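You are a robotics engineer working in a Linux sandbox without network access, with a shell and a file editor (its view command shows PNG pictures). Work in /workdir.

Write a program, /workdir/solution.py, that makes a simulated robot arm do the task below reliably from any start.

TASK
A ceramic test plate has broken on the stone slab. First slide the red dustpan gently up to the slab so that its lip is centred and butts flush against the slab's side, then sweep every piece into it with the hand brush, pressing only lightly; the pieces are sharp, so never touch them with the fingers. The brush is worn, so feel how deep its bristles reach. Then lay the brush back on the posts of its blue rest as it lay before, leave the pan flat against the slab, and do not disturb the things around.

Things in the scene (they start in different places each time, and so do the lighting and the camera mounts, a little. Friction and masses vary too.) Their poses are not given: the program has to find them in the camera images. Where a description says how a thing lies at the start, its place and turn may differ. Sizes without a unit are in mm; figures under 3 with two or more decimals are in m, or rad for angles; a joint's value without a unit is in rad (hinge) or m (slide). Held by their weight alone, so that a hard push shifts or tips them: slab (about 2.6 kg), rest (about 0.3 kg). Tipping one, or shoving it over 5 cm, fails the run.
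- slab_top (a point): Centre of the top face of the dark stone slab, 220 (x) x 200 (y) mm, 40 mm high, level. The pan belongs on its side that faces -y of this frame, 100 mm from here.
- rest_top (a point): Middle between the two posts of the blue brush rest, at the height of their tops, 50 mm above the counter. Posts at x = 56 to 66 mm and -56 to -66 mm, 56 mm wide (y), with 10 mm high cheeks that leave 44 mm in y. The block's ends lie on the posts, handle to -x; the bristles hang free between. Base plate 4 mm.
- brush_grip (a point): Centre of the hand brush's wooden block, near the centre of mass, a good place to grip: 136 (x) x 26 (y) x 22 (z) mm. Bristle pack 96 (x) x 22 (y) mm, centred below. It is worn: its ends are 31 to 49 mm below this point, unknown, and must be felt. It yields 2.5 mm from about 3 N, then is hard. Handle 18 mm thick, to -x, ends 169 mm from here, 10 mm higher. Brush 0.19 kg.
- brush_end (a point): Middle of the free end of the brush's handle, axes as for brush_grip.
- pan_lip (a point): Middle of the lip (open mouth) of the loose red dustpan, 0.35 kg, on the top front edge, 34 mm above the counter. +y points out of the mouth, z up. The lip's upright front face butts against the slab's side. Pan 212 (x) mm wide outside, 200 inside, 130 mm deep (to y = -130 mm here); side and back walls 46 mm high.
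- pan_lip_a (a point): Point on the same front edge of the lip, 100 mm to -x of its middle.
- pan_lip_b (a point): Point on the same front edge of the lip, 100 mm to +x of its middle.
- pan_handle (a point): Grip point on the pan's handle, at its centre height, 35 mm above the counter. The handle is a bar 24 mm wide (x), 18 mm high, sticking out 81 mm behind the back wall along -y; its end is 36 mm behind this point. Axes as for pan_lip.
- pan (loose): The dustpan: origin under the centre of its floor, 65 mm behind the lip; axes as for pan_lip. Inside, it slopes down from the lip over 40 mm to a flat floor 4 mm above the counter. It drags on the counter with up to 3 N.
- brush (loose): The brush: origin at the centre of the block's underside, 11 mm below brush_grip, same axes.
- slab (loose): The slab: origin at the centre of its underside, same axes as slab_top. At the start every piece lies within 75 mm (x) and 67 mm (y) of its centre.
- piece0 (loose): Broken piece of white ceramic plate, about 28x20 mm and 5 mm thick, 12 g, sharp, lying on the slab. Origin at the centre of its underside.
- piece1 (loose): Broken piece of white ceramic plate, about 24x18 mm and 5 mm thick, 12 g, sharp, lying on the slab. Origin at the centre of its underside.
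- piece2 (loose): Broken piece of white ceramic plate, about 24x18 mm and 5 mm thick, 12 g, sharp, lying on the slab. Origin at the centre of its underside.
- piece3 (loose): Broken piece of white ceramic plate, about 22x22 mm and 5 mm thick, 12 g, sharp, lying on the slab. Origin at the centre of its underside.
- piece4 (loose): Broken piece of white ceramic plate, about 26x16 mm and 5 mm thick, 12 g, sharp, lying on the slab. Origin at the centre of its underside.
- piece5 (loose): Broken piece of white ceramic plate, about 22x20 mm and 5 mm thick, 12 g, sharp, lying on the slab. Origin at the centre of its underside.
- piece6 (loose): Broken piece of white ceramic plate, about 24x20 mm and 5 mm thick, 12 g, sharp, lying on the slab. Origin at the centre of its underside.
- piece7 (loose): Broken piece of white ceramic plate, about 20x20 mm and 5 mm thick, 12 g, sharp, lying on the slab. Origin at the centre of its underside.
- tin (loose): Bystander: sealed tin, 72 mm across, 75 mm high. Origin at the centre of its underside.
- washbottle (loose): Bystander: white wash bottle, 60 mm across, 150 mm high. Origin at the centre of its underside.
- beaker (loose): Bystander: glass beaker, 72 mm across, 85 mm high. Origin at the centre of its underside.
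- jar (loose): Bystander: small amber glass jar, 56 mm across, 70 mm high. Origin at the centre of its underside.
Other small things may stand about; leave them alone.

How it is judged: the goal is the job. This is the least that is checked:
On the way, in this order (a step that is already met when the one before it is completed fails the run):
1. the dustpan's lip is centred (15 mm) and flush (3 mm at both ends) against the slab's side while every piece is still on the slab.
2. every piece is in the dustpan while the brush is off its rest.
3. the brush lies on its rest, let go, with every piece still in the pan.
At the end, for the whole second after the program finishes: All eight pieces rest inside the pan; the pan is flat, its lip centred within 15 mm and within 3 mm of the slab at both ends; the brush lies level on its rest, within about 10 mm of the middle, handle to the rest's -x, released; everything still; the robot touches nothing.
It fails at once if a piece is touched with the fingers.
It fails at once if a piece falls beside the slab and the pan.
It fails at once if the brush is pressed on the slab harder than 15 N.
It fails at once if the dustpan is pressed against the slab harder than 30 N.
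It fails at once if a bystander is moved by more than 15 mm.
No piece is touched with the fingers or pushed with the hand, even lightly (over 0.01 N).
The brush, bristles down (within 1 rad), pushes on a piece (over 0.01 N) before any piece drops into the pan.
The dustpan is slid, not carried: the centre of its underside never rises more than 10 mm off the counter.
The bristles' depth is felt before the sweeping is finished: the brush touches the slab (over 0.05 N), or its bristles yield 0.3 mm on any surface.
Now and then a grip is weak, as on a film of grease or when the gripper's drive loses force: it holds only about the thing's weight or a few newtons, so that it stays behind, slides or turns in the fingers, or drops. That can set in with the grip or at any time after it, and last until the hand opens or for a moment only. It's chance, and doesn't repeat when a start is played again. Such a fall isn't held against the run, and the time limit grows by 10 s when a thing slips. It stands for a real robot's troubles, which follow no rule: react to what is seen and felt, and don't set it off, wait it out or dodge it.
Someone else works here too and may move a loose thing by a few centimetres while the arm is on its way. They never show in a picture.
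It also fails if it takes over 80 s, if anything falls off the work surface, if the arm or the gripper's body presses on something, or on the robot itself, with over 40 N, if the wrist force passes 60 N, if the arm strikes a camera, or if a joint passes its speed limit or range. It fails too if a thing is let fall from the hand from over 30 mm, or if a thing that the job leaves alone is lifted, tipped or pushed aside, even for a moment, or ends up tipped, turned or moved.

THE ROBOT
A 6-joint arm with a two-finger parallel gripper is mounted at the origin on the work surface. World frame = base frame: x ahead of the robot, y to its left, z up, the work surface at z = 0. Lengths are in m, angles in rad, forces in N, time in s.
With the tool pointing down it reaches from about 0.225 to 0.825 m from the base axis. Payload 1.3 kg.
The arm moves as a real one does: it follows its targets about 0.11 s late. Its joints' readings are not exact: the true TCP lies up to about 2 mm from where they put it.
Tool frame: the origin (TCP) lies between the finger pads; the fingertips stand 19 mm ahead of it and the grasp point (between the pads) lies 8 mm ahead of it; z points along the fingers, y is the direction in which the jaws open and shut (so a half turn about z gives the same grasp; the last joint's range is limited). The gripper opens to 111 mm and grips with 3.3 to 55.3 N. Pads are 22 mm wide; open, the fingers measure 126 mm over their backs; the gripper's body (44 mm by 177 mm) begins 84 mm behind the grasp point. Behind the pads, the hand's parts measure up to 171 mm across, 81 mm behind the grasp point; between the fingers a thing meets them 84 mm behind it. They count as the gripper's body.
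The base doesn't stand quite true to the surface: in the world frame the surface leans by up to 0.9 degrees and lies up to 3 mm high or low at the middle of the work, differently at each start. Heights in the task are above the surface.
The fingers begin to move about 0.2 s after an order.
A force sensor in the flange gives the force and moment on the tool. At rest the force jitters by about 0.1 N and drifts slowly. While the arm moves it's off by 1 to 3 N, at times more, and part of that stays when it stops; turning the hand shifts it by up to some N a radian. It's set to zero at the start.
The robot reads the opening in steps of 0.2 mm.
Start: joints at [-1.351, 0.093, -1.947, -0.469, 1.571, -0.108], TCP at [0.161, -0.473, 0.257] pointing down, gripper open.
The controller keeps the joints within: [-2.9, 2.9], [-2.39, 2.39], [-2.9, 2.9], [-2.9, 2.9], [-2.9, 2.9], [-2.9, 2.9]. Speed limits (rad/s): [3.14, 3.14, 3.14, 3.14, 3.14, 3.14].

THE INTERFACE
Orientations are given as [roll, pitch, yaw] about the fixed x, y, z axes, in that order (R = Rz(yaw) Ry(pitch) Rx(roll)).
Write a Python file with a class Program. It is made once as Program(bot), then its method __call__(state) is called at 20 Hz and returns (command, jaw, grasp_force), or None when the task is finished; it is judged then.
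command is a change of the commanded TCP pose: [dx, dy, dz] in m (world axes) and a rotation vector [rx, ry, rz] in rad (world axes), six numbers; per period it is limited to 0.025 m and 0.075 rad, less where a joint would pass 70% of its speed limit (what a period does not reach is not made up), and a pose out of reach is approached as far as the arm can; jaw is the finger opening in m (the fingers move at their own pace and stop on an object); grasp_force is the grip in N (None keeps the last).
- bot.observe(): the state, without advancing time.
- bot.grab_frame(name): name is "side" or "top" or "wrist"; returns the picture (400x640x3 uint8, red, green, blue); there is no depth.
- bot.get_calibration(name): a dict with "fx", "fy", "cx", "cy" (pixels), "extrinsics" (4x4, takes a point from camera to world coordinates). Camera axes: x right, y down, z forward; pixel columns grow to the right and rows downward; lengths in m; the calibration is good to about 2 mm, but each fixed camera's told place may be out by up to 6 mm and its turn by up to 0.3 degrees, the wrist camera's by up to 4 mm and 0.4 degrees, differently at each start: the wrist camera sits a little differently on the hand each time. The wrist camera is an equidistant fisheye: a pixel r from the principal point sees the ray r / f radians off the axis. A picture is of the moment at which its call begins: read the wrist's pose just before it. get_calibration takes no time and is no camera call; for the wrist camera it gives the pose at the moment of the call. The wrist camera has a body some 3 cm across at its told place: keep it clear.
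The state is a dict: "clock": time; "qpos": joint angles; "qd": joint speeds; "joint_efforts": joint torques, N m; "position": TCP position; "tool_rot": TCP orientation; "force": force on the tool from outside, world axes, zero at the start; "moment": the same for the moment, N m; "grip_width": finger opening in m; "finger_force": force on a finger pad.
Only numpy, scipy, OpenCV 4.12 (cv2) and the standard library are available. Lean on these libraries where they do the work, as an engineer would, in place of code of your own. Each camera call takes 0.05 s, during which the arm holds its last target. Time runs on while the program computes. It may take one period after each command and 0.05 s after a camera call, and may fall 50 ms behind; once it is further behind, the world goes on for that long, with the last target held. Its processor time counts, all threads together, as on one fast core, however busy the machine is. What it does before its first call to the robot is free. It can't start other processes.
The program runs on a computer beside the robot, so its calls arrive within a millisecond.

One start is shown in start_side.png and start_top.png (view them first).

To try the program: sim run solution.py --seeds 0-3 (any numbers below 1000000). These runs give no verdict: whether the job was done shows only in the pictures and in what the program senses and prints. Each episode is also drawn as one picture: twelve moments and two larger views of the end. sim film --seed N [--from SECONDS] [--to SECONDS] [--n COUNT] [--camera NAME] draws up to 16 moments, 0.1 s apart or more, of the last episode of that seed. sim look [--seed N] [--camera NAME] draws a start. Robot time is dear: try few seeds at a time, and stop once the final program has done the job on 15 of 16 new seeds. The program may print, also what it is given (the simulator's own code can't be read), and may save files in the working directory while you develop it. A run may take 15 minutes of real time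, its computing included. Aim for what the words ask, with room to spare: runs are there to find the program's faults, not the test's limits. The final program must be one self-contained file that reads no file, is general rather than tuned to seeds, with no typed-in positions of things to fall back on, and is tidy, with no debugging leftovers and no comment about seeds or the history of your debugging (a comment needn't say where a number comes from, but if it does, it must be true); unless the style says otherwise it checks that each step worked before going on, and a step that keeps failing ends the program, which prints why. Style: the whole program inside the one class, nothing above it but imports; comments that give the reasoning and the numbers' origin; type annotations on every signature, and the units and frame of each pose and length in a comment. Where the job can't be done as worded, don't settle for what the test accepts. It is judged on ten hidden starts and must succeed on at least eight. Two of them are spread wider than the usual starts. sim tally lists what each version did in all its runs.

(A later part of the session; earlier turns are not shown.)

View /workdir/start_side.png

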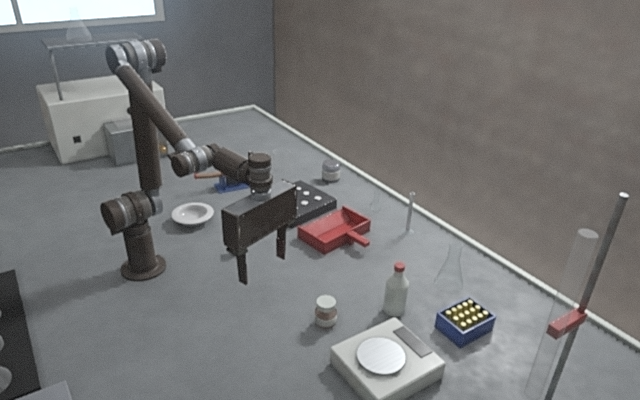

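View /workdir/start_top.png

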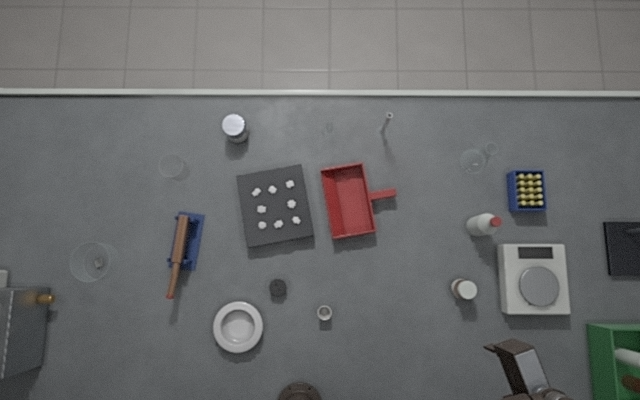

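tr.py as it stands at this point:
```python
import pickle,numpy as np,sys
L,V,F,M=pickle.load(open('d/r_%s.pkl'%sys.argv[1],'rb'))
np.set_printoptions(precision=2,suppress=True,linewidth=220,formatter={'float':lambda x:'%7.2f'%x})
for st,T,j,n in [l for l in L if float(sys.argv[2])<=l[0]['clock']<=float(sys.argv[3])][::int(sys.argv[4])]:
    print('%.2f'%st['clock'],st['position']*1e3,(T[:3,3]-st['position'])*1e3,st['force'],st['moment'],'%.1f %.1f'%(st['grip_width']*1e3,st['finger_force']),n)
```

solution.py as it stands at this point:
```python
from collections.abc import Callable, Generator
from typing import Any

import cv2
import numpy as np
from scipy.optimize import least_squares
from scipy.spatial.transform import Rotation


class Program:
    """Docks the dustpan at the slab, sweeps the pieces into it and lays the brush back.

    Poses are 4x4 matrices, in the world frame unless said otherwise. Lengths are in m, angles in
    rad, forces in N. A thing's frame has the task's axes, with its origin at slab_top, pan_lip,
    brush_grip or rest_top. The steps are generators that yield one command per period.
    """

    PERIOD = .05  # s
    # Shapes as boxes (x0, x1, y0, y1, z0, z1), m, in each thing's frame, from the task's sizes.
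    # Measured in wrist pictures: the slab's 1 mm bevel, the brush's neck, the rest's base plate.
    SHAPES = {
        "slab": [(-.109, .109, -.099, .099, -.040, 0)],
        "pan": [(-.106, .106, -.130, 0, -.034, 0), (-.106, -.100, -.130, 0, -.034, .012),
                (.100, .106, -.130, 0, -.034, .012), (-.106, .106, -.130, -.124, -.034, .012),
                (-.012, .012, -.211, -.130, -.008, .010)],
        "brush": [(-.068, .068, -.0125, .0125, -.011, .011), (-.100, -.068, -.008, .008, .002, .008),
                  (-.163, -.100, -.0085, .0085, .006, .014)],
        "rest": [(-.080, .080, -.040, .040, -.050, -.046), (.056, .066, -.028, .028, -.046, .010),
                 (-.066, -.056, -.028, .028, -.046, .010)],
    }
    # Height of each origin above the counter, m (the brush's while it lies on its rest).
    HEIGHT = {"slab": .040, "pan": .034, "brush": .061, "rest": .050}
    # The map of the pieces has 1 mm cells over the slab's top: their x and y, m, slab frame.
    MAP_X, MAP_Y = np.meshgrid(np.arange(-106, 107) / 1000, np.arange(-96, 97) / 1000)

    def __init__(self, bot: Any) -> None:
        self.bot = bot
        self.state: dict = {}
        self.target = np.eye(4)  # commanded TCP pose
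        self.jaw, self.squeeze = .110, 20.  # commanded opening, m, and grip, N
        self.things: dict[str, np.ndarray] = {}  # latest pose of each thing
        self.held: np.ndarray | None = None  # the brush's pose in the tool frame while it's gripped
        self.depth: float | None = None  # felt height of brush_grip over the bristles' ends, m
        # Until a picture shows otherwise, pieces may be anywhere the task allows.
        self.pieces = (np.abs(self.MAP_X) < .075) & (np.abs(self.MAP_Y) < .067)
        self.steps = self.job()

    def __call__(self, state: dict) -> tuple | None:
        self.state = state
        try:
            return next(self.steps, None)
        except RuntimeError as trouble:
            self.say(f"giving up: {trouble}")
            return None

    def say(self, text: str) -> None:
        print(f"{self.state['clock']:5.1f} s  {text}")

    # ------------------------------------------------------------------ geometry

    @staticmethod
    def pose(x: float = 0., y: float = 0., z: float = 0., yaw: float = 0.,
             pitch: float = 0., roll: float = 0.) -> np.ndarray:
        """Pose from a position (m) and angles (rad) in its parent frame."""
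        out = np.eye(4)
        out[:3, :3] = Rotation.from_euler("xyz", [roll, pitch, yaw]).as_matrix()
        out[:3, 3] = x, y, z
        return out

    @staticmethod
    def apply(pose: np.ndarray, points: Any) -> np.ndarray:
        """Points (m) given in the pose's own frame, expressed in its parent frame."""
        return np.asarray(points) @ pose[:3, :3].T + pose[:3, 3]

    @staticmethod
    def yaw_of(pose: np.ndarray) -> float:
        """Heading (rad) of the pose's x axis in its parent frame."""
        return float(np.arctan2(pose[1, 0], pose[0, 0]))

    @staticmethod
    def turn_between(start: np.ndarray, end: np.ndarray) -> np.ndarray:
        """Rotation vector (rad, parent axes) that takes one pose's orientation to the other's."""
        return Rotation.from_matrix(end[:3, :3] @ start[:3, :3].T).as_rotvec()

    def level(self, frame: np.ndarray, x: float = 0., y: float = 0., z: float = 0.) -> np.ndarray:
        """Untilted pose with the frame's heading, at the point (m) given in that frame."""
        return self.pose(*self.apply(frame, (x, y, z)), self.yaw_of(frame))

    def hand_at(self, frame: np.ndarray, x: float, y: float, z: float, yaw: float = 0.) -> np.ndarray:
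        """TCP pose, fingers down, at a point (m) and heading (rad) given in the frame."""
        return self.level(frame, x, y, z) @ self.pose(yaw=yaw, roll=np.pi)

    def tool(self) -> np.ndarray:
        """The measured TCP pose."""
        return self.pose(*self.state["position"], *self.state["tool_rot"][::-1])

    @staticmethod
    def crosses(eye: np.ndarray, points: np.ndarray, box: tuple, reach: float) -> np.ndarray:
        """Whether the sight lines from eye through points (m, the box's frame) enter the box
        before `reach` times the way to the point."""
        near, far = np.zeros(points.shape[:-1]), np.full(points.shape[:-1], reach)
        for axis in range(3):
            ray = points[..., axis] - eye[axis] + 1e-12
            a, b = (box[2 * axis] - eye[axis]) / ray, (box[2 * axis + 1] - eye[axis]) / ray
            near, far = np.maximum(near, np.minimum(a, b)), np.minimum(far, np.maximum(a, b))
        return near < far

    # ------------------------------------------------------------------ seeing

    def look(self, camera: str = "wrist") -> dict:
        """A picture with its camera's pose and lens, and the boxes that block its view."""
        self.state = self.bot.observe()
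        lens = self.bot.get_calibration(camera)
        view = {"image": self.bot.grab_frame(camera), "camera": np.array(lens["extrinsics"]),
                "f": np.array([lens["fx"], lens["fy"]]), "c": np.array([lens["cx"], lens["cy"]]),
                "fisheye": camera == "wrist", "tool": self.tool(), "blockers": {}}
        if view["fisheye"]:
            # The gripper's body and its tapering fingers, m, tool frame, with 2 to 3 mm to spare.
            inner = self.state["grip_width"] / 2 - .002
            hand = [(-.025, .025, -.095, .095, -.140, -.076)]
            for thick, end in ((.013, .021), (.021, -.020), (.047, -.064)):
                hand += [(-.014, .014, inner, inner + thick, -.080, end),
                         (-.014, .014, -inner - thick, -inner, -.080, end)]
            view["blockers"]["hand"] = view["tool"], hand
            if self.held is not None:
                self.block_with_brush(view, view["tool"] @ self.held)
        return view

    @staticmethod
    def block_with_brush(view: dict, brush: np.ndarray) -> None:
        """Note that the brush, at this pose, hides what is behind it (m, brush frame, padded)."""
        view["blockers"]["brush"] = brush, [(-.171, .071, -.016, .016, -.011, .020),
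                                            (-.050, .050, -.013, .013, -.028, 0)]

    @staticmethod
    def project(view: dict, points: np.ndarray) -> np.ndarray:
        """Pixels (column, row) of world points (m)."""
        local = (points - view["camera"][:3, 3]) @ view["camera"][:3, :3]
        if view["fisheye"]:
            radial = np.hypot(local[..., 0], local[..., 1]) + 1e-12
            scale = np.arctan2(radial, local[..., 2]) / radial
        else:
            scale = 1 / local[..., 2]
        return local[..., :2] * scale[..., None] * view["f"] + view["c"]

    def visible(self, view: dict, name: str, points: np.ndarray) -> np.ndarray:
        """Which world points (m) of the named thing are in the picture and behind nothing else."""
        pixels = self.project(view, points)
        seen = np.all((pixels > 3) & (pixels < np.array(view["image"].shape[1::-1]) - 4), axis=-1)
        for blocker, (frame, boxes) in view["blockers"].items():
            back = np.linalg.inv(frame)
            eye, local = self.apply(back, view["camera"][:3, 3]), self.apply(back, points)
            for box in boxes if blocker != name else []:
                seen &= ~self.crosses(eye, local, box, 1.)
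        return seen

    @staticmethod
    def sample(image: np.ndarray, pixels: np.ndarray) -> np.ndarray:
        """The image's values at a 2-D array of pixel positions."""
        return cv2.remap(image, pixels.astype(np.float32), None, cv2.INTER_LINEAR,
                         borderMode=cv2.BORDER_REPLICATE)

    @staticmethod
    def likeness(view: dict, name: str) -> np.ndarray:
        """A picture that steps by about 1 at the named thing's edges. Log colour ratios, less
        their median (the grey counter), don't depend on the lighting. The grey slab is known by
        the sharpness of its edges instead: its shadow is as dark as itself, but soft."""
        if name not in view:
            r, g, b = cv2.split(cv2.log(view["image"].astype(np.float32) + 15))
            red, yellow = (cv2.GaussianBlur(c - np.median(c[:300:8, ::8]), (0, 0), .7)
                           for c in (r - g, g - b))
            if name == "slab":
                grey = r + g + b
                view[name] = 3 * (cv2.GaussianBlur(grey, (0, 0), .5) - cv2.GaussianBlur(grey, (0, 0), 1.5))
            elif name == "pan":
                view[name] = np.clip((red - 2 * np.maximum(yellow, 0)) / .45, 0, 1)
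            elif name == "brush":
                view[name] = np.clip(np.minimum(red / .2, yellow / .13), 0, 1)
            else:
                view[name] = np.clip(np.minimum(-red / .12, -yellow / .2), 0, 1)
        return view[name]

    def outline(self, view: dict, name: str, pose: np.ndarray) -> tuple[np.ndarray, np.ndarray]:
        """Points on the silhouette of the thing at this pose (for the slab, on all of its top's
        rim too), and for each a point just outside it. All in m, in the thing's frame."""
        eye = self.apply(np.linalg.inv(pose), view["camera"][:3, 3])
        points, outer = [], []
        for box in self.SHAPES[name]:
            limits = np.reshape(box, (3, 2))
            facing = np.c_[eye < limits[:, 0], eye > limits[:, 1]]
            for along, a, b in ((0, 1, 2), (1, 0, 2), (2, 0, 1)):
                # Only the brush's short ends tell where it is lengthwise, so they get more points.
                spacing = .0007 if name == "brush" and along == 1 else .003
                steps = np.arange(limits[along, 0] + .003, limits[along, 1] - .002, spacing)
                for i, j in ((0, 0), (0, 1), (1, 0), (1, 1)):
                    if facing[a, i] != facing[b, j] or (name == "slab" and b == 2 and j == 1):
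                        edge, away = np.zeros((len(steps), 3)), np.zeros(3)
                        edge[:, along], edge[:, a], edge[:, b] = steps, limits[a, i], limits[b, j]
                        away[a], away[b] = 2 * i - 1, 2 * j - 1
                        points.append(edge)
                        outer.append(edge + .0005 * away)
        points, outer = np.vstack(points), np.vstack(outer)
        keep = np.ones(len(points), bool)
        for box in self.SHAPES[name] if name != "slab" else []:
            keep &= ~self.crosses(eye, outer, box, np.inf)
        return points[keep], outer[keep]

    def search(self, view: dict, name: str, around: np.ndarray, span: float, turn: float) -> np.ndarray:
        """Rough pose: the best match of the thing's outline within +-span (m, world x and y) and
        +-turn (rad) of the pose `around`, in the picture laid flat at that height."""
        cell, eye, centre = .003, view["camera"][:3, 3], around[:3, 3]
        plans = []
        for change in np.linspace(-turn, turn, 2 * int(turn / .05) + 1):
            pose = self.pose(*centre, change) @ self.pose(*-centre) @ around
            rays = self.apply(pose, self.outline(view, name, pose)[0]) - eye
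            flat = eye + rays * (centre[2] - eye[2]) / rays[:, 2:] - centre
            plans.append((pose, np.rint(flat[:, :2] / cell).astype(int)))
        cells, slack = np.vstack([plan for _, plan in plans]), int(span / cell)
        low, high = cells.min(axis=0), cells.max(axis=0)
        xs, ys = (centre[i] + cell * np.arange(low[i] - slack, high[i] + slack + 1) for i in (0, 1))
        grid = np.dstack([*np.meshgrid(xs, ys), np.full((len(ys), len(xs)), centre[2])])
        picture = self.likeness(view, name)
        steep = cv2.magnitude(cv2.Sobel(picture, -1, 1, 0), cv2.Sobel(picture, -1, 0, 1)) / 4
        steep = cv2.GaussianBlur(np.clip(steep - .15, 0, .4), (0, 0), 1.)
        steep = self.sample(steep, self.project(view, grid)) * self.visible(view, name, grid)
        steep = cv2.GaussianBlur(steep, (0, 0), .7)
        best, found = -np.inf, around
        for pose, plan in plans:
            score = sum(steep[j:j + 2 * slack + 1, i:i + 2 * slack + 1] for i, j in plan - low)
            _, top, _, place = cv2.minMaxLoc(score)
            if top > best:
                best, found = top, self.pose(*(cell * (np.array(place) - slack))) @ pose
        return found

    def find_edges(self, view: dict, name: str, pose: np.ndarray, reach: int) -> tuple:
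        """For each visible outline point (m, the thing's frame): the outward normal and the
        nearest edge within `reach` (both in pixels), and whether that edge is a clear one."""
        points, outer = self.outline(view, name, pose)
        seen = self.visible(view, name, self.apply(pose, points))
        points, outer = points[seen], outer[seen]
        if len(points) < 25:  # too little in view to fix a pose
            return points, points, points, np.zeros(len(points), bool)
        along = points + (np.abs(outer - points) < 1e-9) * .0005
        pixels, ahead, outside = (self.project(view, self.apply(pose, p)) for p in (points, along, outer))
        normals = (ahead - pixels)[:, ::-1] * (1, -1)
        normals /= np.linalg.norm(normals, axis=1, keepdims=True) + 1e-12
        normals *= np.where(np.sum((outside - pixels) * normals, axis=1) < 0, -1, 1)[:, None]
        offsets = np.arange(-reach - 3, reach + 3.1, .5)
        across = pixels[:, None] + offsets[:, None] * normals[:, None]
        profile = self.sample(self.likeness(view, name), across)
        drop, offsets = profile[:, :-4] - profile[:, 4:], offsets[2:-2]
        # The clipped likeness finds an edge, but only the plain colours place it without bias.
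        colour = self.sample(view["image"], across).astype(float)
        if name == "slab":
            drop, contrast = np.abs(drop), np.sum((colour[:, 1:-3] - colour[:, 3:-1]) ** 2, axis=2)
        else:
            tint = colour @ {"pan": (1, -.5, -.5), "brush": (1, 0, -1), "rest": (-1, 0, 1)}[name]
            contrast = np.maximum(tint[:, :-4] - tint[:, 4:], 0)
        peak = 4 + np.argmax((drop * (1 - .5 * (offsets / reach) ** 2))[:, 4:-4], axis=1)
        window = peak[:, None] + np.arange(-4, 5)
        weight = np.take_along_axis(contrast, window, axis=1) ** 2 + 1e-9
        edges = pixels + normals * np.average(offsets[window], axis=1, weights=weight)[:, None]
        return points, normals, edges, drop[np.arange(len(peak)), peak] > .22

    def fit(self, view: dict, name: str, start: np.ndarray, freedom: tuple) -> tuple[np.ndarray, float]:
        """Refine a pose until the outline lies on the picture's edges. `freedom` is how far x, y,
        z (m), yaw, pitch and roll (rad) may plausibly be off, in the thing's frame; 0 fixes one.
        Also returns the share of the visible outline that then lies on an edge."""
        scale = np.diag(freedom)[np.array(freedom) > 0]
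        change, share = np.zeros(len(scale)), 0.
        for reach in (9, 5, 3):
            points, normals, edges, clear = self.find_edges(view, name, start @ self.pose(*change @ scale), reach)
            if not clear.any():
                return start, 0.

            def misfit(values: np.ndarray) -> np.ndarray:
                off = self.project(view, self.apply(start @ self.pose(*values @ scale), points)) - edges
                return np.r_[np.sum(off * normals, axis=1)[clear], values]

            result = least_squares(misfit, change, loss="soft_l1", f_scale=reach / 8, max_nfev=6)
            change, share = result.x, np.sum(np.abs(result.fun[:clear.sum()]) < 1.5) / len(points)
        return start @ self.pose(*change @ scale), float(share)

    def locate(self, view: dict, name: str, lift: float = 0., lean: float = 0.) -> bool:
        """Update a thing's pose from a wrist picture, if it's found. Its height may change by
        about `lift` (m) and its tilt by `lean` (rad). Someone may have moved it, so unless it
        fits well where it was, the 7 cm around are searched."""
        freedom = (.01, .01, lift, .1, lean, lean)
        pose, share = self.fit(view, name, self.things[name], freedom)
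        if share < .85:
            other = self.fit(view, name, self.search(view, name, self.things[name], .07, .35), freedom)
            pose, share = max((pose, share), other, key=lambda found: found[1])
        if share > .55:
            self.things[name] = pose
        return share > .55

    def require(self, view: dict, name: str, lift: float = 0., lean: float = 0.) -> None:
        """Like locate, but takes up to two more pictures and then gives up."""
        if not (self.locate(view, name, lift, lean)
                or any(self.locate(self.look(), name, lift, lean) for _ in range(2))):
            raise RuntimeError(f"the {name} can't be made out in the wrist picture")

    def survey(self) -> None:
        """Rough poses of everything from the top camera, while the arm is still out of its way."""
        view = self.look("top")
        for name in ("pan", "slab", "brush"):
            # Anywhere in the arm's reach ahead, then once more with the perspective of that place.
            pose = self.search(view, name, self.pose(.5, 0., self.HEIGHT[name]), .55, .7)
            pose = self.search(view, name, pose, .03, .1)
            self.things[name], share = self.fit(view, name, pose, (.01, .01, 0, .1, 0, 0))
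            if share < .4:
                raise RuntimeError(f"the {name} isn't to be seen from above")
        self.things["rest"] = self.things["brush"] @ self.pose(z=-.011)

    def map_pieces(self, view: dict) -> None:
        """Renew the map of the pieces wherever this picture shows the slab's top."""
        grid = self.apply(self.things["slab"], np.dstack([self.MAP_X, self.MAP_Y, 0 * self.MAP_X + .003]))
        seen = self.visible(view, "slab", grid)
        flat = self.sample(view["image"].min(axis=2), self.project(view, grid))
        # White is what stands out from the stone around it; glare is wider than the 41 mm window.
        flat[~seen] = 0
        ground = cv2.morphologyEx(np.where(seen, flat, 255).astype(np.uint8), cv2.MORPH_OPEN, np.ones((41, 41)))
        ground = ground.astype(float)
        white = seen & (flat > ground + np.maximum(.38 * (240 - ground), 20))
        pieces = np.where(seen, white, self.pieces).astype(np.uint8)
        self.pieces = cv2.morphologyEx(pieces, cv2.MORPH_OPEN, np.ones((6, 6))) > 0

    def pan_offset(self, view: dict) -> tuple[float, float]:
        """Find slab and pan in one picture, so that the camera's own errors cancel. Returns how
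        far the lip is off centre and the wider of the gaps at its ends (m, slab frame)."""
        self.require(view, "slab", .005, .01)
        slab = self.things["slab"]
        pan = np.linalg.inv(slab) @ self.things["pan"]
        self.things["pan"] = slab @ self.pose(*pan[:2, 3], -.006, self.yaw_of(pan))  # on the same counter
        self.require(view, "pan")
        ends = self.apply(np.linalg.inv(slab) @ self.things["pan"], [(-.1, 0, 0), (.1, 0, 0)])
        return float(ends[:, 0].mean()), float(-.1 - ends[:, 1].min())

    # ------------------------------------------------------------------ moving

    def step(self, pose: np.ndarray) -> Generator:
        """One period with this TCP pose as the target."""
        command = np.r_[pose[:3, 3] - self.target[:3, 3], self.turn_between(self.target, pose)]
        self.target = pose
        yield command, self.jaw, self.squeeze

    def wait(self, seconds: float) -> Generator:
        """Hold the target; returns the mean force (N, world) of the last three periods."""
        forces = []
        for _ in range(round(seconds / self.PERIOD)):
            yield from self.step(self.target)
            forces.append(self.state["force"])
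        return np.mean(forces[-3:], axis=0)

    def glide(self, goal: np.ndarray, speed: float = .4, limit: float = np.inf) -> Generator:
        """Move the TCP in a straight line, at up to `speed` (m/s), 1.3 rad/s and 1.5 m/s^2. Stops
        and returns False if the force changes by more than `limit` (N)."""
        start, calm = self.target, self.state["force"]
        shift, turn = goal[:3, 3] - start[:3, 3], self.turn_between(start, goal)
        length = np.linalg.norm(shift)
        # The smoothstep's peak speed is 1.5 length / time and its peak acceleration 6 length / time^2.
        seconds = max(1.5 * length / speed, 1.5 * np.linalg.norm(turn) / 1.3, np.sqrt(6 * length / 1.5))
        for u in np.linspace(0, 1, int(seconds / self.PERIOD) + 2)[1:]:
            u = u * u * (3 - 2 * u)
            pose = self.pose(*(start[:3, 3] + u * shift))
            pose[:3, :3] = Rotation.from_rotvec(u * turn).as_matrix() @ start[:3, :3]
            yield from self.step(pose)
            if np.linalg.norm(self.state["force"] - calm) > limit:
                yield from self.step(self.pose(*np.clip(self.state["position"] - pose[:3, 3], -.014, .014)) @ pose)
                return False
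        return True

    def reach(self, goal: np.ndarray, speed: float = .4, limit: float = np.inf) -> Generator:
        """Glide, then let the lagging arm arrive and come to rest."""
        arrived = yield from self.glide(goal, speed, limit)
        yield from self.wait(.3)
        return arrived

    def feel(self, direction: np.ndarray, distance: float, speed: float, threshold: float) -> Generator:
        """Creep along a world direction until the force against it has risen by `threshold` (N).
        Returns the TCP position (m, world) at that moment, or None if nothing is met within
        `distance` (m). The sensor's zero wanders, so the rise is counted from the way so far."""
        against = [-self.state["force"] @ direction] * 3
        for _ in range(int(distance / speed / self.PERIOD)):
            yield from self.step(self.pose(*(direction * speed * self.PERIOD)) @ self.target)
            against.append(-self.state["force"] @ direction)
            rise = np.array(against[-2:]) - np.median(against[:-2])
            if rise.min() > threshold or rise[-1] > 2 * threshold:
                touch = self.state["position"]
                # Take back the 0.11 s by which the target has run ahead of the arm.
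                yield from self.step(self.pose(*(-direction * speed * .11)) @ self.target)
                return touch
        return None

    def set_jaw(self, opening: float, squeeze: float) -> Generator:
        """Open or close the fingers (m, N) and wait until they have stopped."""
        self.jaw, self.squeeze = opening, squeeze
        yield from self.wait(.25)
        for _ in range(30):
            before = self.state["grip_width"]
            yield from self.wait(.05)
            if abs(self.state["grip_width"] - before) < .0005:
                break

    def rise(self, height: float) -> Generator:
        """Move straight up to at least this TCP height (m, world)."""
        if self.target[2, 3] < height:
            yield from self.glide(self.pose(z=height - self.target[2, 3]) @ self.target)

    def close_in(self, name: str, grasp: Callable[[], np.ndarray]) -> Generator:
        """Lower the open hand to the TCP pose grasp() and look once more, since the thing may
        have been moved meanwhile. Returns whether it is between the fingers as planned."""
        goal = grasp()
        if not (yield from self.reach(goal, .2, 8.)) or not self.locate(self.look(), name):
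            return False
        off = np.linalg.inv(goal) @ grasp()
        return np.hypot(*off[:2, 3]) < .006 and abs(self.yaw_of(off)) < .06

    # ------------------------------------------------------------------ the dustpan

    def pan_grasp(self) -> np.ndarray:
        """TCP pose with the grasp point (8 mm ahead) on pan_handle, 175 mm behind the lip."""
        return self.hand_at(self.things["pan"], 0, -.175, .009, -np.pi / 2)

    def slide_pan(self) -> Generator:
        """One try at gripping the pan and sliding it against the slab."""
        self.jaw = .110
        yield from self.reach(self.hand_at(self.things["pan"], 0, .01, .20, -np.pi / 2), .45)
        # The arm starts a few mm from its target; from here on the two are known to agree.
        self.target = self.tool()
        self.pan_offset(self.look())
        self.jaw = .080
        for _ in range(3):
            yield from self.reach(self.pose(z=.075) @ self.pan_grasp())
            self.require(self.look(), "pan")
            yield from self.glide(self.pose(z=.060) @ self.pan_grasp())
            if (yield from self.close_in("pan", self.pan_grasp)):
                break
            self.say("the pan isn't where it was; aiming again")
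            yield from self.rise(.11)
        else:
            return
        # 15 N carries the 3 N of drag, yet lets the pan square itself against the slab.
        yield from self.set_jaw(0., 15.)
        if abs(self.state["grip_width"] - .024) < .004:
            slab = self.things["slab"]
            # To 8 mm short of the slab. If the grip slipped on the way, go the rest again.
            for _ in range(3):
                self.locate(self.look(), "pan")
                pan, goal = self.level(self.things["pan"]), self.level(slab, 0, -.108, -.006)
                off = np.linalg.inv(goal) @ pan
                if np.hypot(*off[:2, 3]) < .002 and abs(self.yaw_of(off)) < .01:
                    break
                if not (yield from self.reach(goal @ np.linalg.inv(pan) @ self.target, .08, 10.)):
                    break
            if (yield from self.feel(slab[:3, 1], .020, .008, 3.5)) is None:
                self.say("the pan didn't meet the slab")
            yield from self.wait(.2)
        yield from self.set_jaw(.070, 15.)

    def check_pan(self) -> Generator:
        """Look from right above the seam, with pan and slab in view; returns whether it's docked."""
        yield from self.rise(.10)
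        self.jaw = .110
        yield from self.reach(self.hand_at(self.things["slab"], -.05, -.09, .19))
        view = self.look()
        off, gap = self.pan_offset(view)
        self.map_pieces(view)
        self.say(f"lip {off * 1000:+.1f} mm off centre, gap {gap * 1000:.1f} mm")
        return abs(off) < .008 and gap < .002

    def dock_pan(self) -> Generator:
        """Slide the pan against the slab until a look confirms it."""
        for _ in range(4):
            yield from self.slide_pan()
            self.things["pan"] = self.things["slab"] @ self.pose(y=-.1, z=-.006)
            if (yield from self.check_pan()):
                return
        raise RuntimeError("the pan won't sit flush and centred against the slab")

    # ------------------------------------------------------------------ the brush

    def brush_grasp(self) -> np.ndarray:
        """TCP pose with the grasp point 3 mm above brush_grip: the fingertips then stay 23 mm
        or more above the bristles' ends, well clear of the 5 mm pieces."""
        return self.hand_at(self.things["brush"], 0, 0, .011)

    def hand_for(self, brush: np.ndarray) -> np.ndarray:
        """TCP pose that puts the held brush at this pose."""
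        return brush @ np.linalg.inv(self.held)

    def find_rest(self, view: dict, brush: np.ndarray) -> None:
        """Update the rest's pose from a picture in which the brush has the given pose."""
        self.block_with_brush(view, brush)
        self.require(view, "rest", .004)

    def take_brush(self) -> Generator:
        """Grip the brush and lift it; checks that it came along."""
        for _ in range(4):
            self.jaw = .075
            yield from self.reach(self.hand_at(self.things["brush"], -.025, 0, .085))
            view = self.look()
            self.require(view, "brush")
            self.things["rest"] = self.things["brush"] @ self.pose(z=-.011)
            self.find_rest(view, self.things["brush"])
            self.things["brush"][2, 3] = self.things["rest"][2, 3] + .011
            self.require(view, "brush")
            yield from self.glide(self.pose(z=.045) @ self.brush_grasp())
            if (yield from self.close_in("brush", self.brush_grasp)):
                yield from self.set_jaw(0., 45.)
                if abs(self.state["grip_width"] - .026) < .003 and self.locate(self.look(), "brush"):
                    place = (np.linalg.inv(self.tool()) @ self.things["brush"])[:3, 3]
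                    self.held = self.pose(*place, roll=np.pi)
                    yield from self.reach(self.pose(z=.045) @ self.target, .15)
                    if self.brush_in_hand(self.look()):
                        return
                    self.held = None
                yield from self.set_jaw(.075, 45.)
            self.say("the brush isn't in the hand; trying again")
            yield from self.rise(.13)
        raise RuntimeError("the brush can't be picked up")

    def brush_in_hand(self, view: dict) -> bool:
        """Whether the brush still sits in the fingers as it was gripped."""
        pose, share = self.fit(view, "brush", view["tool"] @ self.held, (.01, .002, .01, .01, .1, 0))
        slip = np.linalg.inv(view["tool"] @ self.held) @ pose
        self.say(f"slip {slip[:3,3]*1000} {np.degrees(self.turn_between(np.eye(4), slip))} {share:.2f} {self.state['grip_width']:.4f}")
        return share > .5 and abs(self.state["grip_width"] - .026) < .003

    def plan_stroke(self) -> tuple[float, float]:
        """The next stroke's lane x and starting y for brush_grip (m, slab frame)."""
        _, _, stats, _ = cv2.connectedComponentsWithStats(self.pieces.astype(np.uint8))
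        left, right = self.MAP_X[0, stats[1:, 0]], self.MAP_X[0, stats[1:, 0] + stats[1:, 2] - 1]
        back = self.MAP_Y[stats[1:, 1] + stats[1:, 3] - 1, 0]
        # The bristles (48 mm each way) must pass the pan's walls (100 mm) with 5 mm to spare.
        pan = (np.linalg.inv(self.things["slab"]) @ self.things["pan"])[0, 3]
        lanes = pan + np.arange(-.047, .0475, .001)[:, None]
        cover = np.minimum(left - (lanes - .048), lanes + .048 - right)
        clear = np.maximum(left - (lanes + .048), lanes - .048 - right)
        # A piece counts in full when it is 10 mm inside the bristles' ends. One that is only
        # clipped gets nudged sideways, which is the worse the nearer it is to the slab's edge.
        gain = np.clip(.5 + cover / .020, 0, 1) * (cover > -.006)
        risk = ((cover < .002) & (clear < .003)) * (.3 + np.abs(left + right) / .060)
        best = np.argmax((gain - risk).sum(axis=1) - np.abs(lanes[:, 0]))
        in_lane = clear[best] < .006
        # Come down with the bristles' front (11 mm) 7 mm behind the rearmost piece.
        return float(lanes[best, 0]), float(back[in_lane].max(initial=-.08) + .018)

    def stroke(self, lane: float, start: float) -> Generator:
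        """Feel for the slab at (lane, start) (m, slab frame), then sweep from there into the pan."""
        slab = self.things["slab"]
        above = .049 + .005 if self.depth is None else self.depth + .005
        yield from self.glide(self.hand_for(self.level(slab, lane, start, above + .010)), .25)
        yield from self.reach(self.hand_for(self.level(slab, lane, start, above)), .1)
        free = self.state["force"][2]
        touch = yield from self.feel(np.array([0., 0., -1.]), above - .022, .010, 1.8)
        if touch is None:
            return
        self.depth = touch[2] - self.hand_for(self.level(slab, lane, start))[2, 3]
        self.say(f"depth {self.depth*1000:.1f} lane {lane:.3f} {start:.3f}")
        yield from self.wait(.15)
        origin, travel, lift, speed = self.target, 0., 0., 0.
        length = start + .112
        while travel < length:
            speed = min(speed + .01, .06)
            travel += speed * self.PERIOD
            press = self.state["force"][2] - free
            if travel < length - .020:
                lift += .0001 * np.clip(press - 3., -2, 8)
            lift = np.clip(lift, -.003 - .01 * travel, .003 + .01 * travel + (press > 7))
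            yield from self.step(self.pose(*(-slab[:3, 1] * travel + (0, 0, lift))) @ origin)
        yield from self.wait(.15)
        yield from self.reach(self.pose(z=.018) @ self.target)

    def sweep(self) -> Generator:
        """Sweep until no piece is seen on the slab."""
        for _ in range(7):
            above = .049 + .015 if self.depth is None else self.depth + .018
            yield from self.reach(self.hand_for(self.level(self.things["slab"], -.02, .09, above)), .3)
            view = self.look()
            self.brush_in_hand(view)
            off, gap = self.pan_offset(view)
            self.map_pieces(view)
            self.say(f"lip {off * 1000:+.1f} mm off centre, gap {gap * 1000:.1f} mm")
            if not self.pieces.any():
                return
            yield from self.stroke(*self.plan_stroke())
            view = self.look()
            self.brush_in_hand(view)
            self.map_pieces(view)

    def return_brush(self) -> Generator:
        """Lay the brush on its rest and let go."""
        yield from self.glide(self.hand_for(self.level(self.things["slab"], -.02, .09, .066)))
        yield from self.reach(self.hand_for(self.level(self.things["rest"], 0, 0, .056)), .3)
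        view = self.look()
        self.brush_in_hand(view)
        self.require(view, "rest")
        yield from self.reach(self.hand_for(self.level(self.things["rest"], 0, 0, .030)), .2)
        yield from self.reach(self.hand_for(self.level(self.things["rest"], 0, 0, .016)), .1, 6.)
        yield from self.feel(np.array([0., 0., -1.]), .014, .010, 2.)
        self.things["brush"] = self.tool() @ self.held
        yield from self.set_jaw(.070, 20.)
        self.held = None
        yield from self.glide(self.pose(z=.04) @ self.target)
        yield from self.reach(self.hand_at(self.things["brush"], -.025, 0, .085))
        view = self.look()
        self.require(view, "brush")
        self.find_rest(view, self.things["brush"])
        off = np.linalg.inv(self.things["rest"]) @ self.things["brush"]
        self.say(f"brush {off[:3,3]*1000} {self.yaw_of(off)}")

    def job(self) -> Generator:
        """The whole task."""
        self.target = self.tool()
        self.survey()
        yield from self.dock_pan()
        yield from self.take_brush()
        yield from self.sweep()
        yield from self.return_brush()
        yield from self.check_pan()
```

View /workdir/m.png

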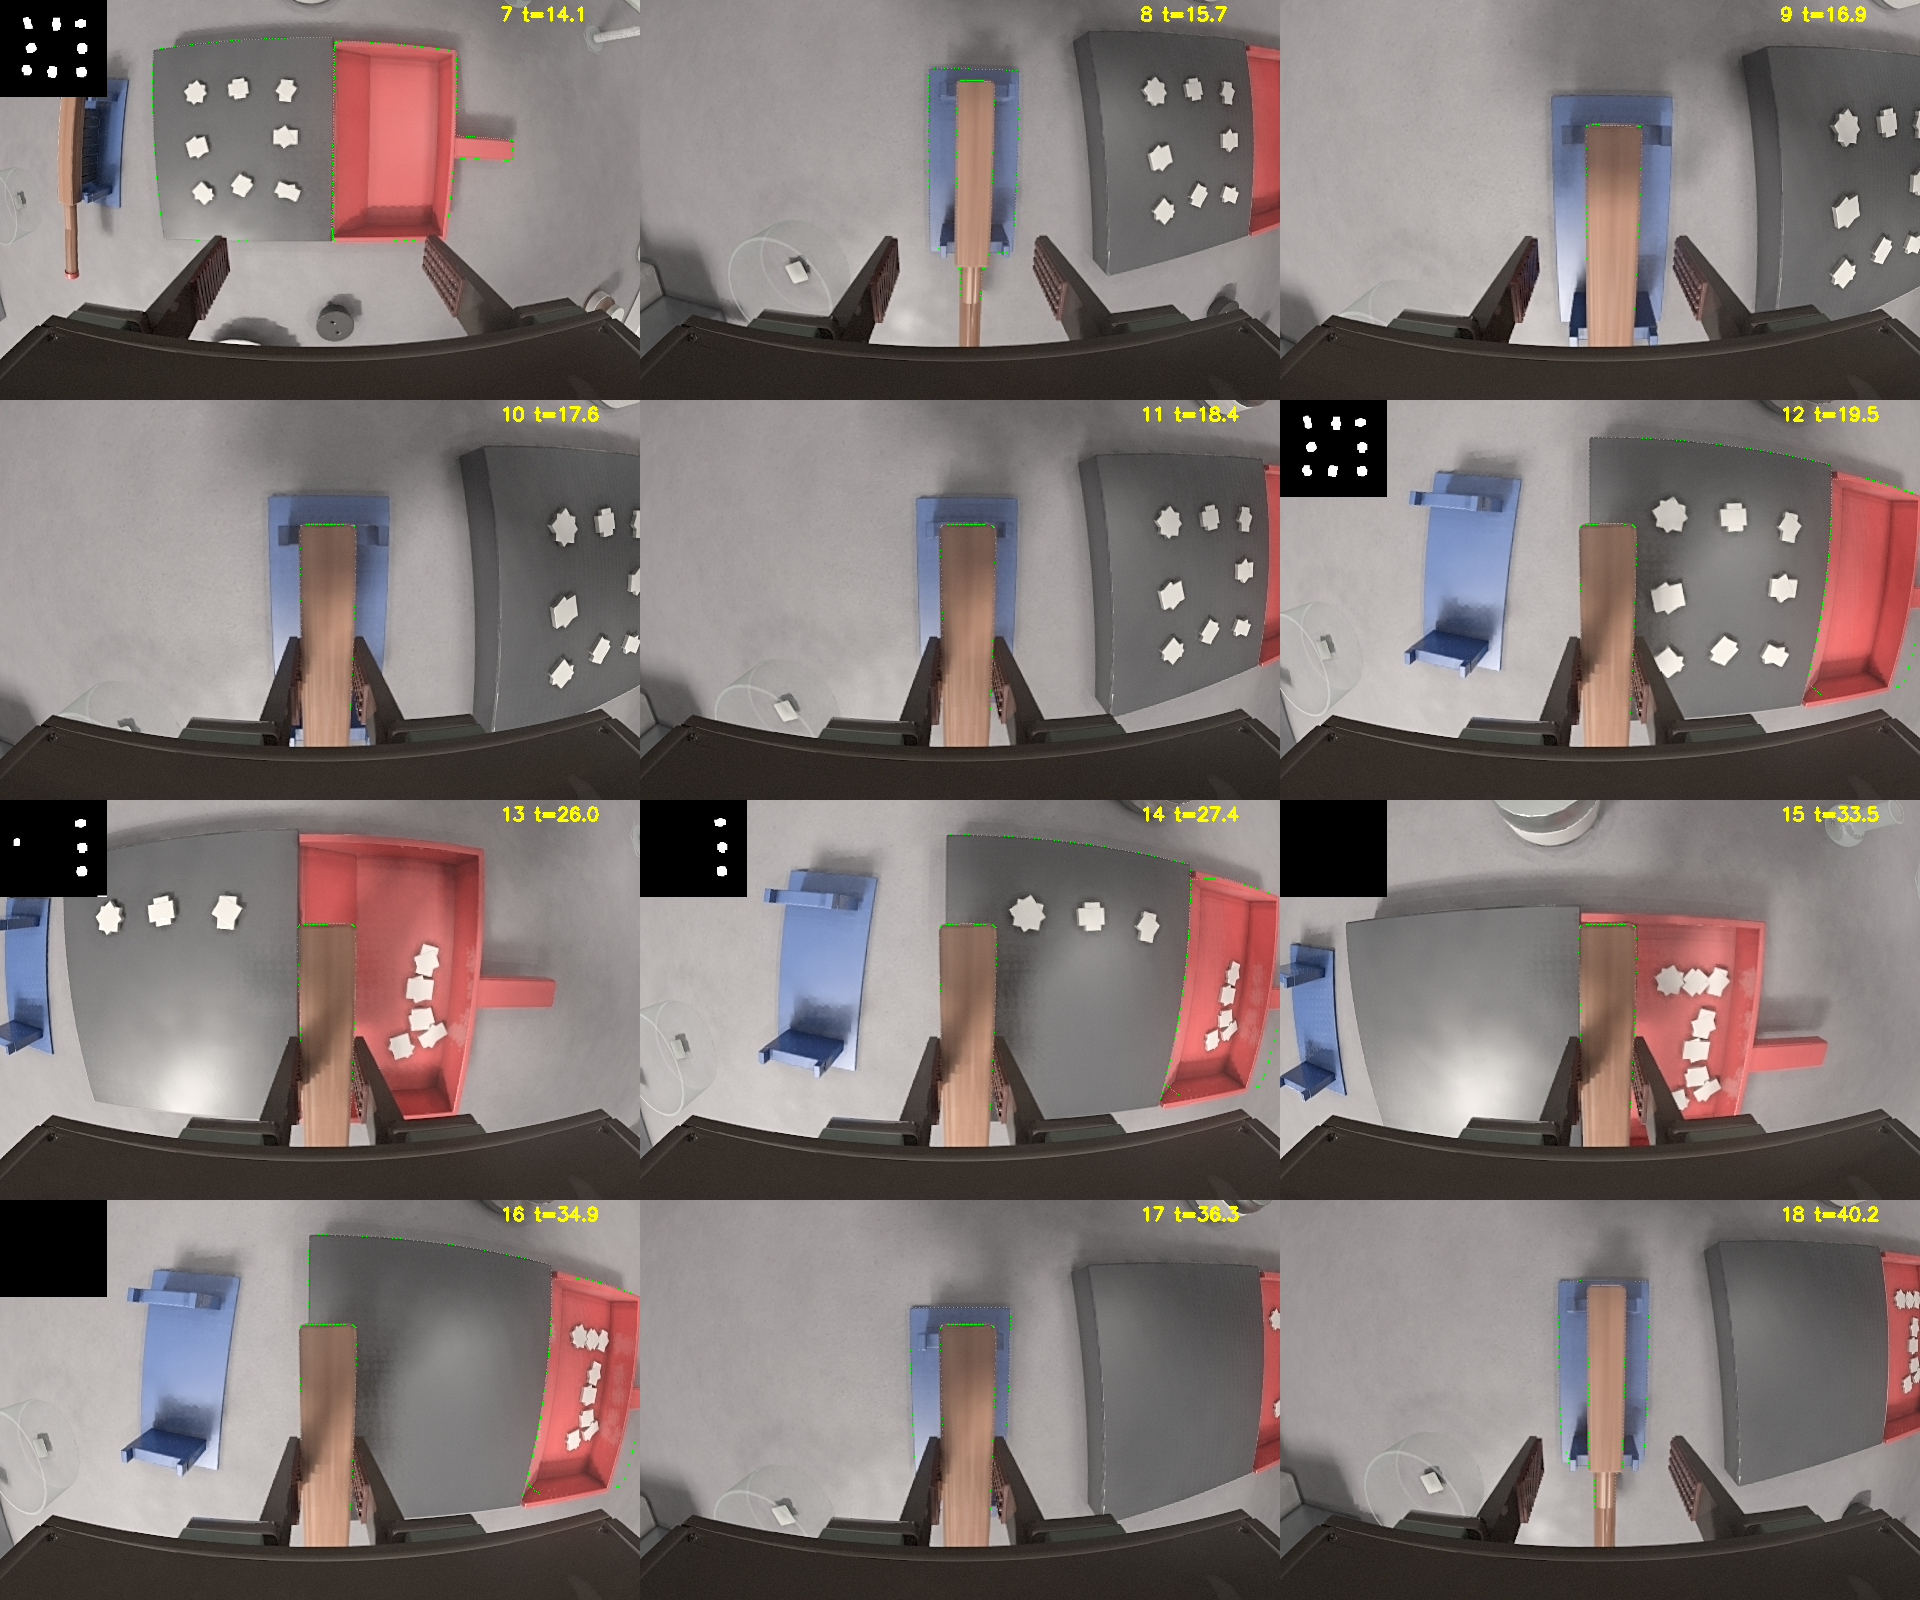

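```bash
cd /workdir; cat > g.py <<'E'
import pickle,cv2,numpy as np,sys
from solution import Program
P=Program(None)
L,V,F,M=pickle.load(open('d/r_%s.pkl'%sys.argv[1],'rb'))
H=[v for v in V if v[3] is not None]; held=H[0][3]
X,Y=np.meshgrid(np.arange(-.03,.0665,.0005),np.arange(-.0105,.0106,.00035)); G=np.dstack([X,Y,0*X+.011])
def patch(v,d):
    if 'hp' not in v:
        g=np.log(v['image'].astype(np.float32).mean(2)+15); v['hp']=g
    p=P.sample(v['hp'],P.project(v,P.apply(v['tool']@held@P.pose(*d),G)))
    p=cv2.GaussianBlur(p,(0,0),sigmaX=3,sigmaY=.8); p=p-cv2.GaussianBlur(p,(0,0),sigmaX=.1,sigmaY=3); return np.clip(p,-.02,.02)
ref=patch(H[0][1],(0,0,0)); out=[]
for t,v,_,_ in H:
    out.append(patch(v,(0,0,0)))
    best=max((np.corrcoef(patch(v,(0,0,z,0,p)).ravel(),ref.ravel())[0,1],z,p) for z in np.arange(-.008,.0081,.001) for p in np.arange(-.12,.121,.015))
    print(round(t,1),np.corrcoef(out[-1].ravel(),ref.ravel())[0,1].round(2),np.round(best,3))
print([np.corrcoef(patch(H[1][1],d).ravel(),ref.ravel())[0,1].round(2) for d in ((0,0,.002),(0,0,.004),(0,0,.008),(0,0,0,0,.05),(0,0,0,0,.1),(0,0,0,0,.2))])
cv2.imwrite('m.png',cv2.resize(np.clip(np.vstack(out)*6000+128,0,255).astype(np.uint8),None,fx=3,fy=2))
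E
python3 g.py 49715
```

View /workdir/m.png

```text
18.4 1.0 [1. 0. 0.]
19.5 0.74 [0.74  0.001 0.015]
26.0 0.72 [0.734 0.002 0.   ]
27.4 0.75 [0.756 0.001 0.   ]
33.5 0.71 [0.718 0.002 0.   ]
34.9 0.74 [0.745 0.001 0.015]
36.3 0.98 [0.978 0.    0.   ]
[np.float64(0.74), np.float64(0.71), np.float64(0.63), np.float64(0.74), np.float64(0.73), np.float64(0.69)]
```

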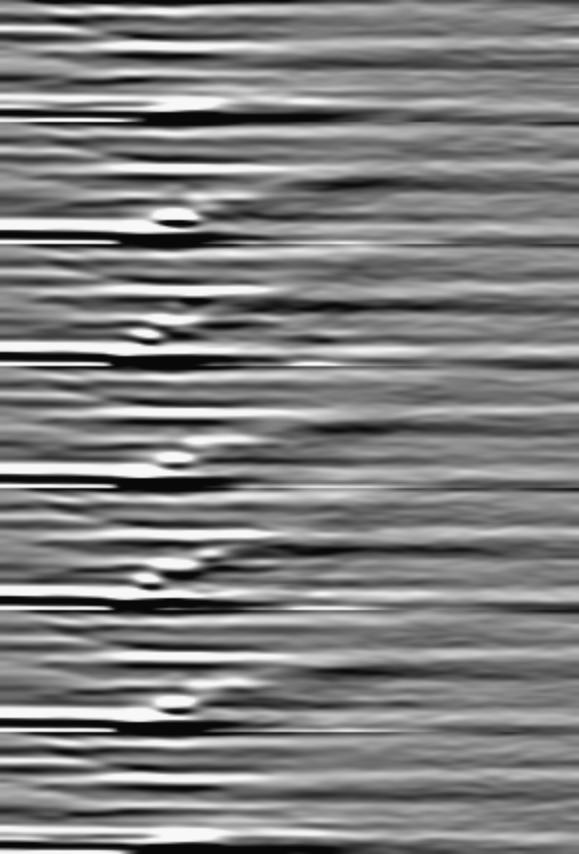

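```bash
cd /workdir; cat > g.py <<'E'
import pickle,cv2,numpy as np,sys
src=open('solution.py').read()
L,V,F,M=pickle.load(open('d/r_%s.pkl'%sys.argv[1],'rb'))
np.set_printoptions(precision=1,suppress=True)
A='contrast = np.maximum(tint[:, :-4] - tint[:, 4:], 0)'
for nm,rep in (('tint',A),('rgb','contrast=np.sum((colour[:, 1:-3] - colour[:, 3:-1]) ** 2, axis=2)'),('rgb1','contrast=np.sum((colour[:, :-4] - colour[:, 4:]) ** 2, axis=2)**.5'),('R','contrast=np.maximum(colour[:, 1:-3,0] - colour[:, 3:-1,0],0)')):
    ns={}; exec(src.replace(A,rep),ns); P=ns['Program'](None); print(nm)
    for t,v,th,held in V:
        if held is not None:
            v=dict(v); s=v['tool']@held
            p,sh=P.fit(v,'brush',s,(.01,.002,.01,.01,.1,0)); d=np.linalg.inv(s)@p
            p,sh2=P.fit(v,'brush',s,(.01,.002,.01,.01,0,0)); d2=np.linalg.inv(s)@p
            print('  ',round(t,1),d[:3,3]*1e3,np.degrees(P.turn_between(np.eye(4),d)),round(sh,2),d2[:3,3]*1e3)
    for i in (8,18):
        t,v,th,_=V[i]; s=[f for f in F if f[0]==i and f[1]=='brush'][-1][3]
        p,sh=P.fit(dict(v),'brush',s,(.01,.01,.01,.1,0,0)); print('  free',p[:3,3]*1e3,sh)
E
python3 g.py 49715
```

```text
tint
   18.4 [-0.5 -0.4 -5.3] [ 0.  -2.4  0.6] 0.96 [-0.1 -0.2 -3.5]
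   19.5 [-0.1 -0.1 -0.4] [ 0.  -3.7  0.4] 0.96 [0.4 0.1 2. ]
   26.0 [0.1 0.2 3.5] [ 0.  -2.3  0.7] 0.88 [0.5 0.5 5.6]
   27.4 [-0.1 -0.   0.4] [ 0.  -3.5  0.3] 0.96 [0.4 0.1 2.8]
   33.5 [-0.3  0.1  2.4] [ 0.  -3.1  0.4] 0.87 [-0.   0.3  4.5]
   34.9 [-0.1 -0.   0.4] [ 0.  -3.5  0.3] 0.96 [0.4 0.2 2.9]
   36.3 [-0.5 -0.4 -5.1] [ 0.  -2.7  0.6] 0.96 [-0.1 -0.2 -3.1]
  free [512.5 424.2  58.8] 0.9731543624161074
  free [519.9 421.4  58.9] 0.9657534246575342
rgb
   18.4 [-0.6 -0.  -0.4] [ 0.  -0.8  0.4] 0.92 [-0.5  0.   0.4]
   19.5 [-0.  -0.1  1.1] [ 0.  -3.9  0.5] 0.92 [0.3 0.1 3.8]
   26.0 [0.2 0.2 4.4] [ 0.  -2.8  0.8] 0.93 [0.6 0.4 6.2]
   27.4 [-0.1 -0.1  1.3] [ 0.  -4.   0.5] 0.91 [0.2 0.1 4. ]
   33.5 [1.1 0.3 6.1] [-0.  -0.  -0.1] 0.91 [0.9 0.3 5.7]
   34.9 [-0.1 -0.1  1.4] [ 0.  -3.7  0.5] 0.92 [0.3 0.1 4.1]
   36.3 [-0.6 -0.1 -0.6] [ 0.  -1.1  0.6] 0.93 [-0.5 -0.1  0.2]
  free [511.7 424.2  59. ] 0.9530201342281879
  free [519.  421.4  61.7] 0.9444444444444444
rgb1
   18.4 [-0.7 -0.1 -3.8] [ 0.  -2.   0.4] 0.93 [-0.5 -0.  -2.5]
   19.5 [-0.1 -0.   1.2] [ 0.  -3.6  0.4] 0.99 [0.3 0.1 3.8]
   26.0 [0.1 0.3 4.3] [ 0.  -3.   0.7] 0.97 [0.5 0.5 6.4]
   27.4 [-0.1 -0.   1.4] [ 0.  -3.6  0.5] 0.96 [0.2 0.1 3.9]
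   33.5 [0.5 0.2 4.8] [ 0.  -1.2  0.1] 0.9 [0.7 0.3 5.1]
   34.9 [-0.1  0.   2. ] [ 0.  -2.9  0.4] 0.96 [0.3 0.1 4. ]
   36.3 [-0.7 -0.2 -3.2] [ 0.  -1.7  0.6] 0.94 [-0.4 -0.  -2.1]
  free [512.  424.1  57.9] 0.9731543624161074
  free [519.4 421.4  58.1] 0.9657534246575342
R
   18.4 [-1.4 -0.7 -9.1] [ 0.  -0.8  0.7] 0.91 [-1.4 -0.7 -8.7]
   19.5 [-0.1 -0.8 -5.3] [ 0.  -4.2  0.5] 0.92 [ 0.5 -0.5 -2. ]
   26.0 [0.2 0.2 3.7] [ 0.  -0.6  0.3] 0.87 [0.3 0.5 5.2]
   27.4 [-0.1 -0.8 -5.4] [ 0.  -4.8  0.6] 0.92 [ 0.4 -0.6 -2.3]
   33.5 [0.3 0.2 2.9] [ 0.  -0.6  0.1] 0.84 [0.3 0.6 2.9]
   34.9 [-0.1 -0.8 -5.5] [ 0.  -4.8  0.6] 0.88 [ 0.4 -0.6 -2. ]
   36.3 [-0.7 -0.9 -9. ] [ 0.  -1.7  0.9] 0.86 [-0.7 -0.7 -7.6]
  free [512.  424.1  57.8] 0.9194630872483222
  free [519.3 421.2  58.1] 0.9041095890410958
```

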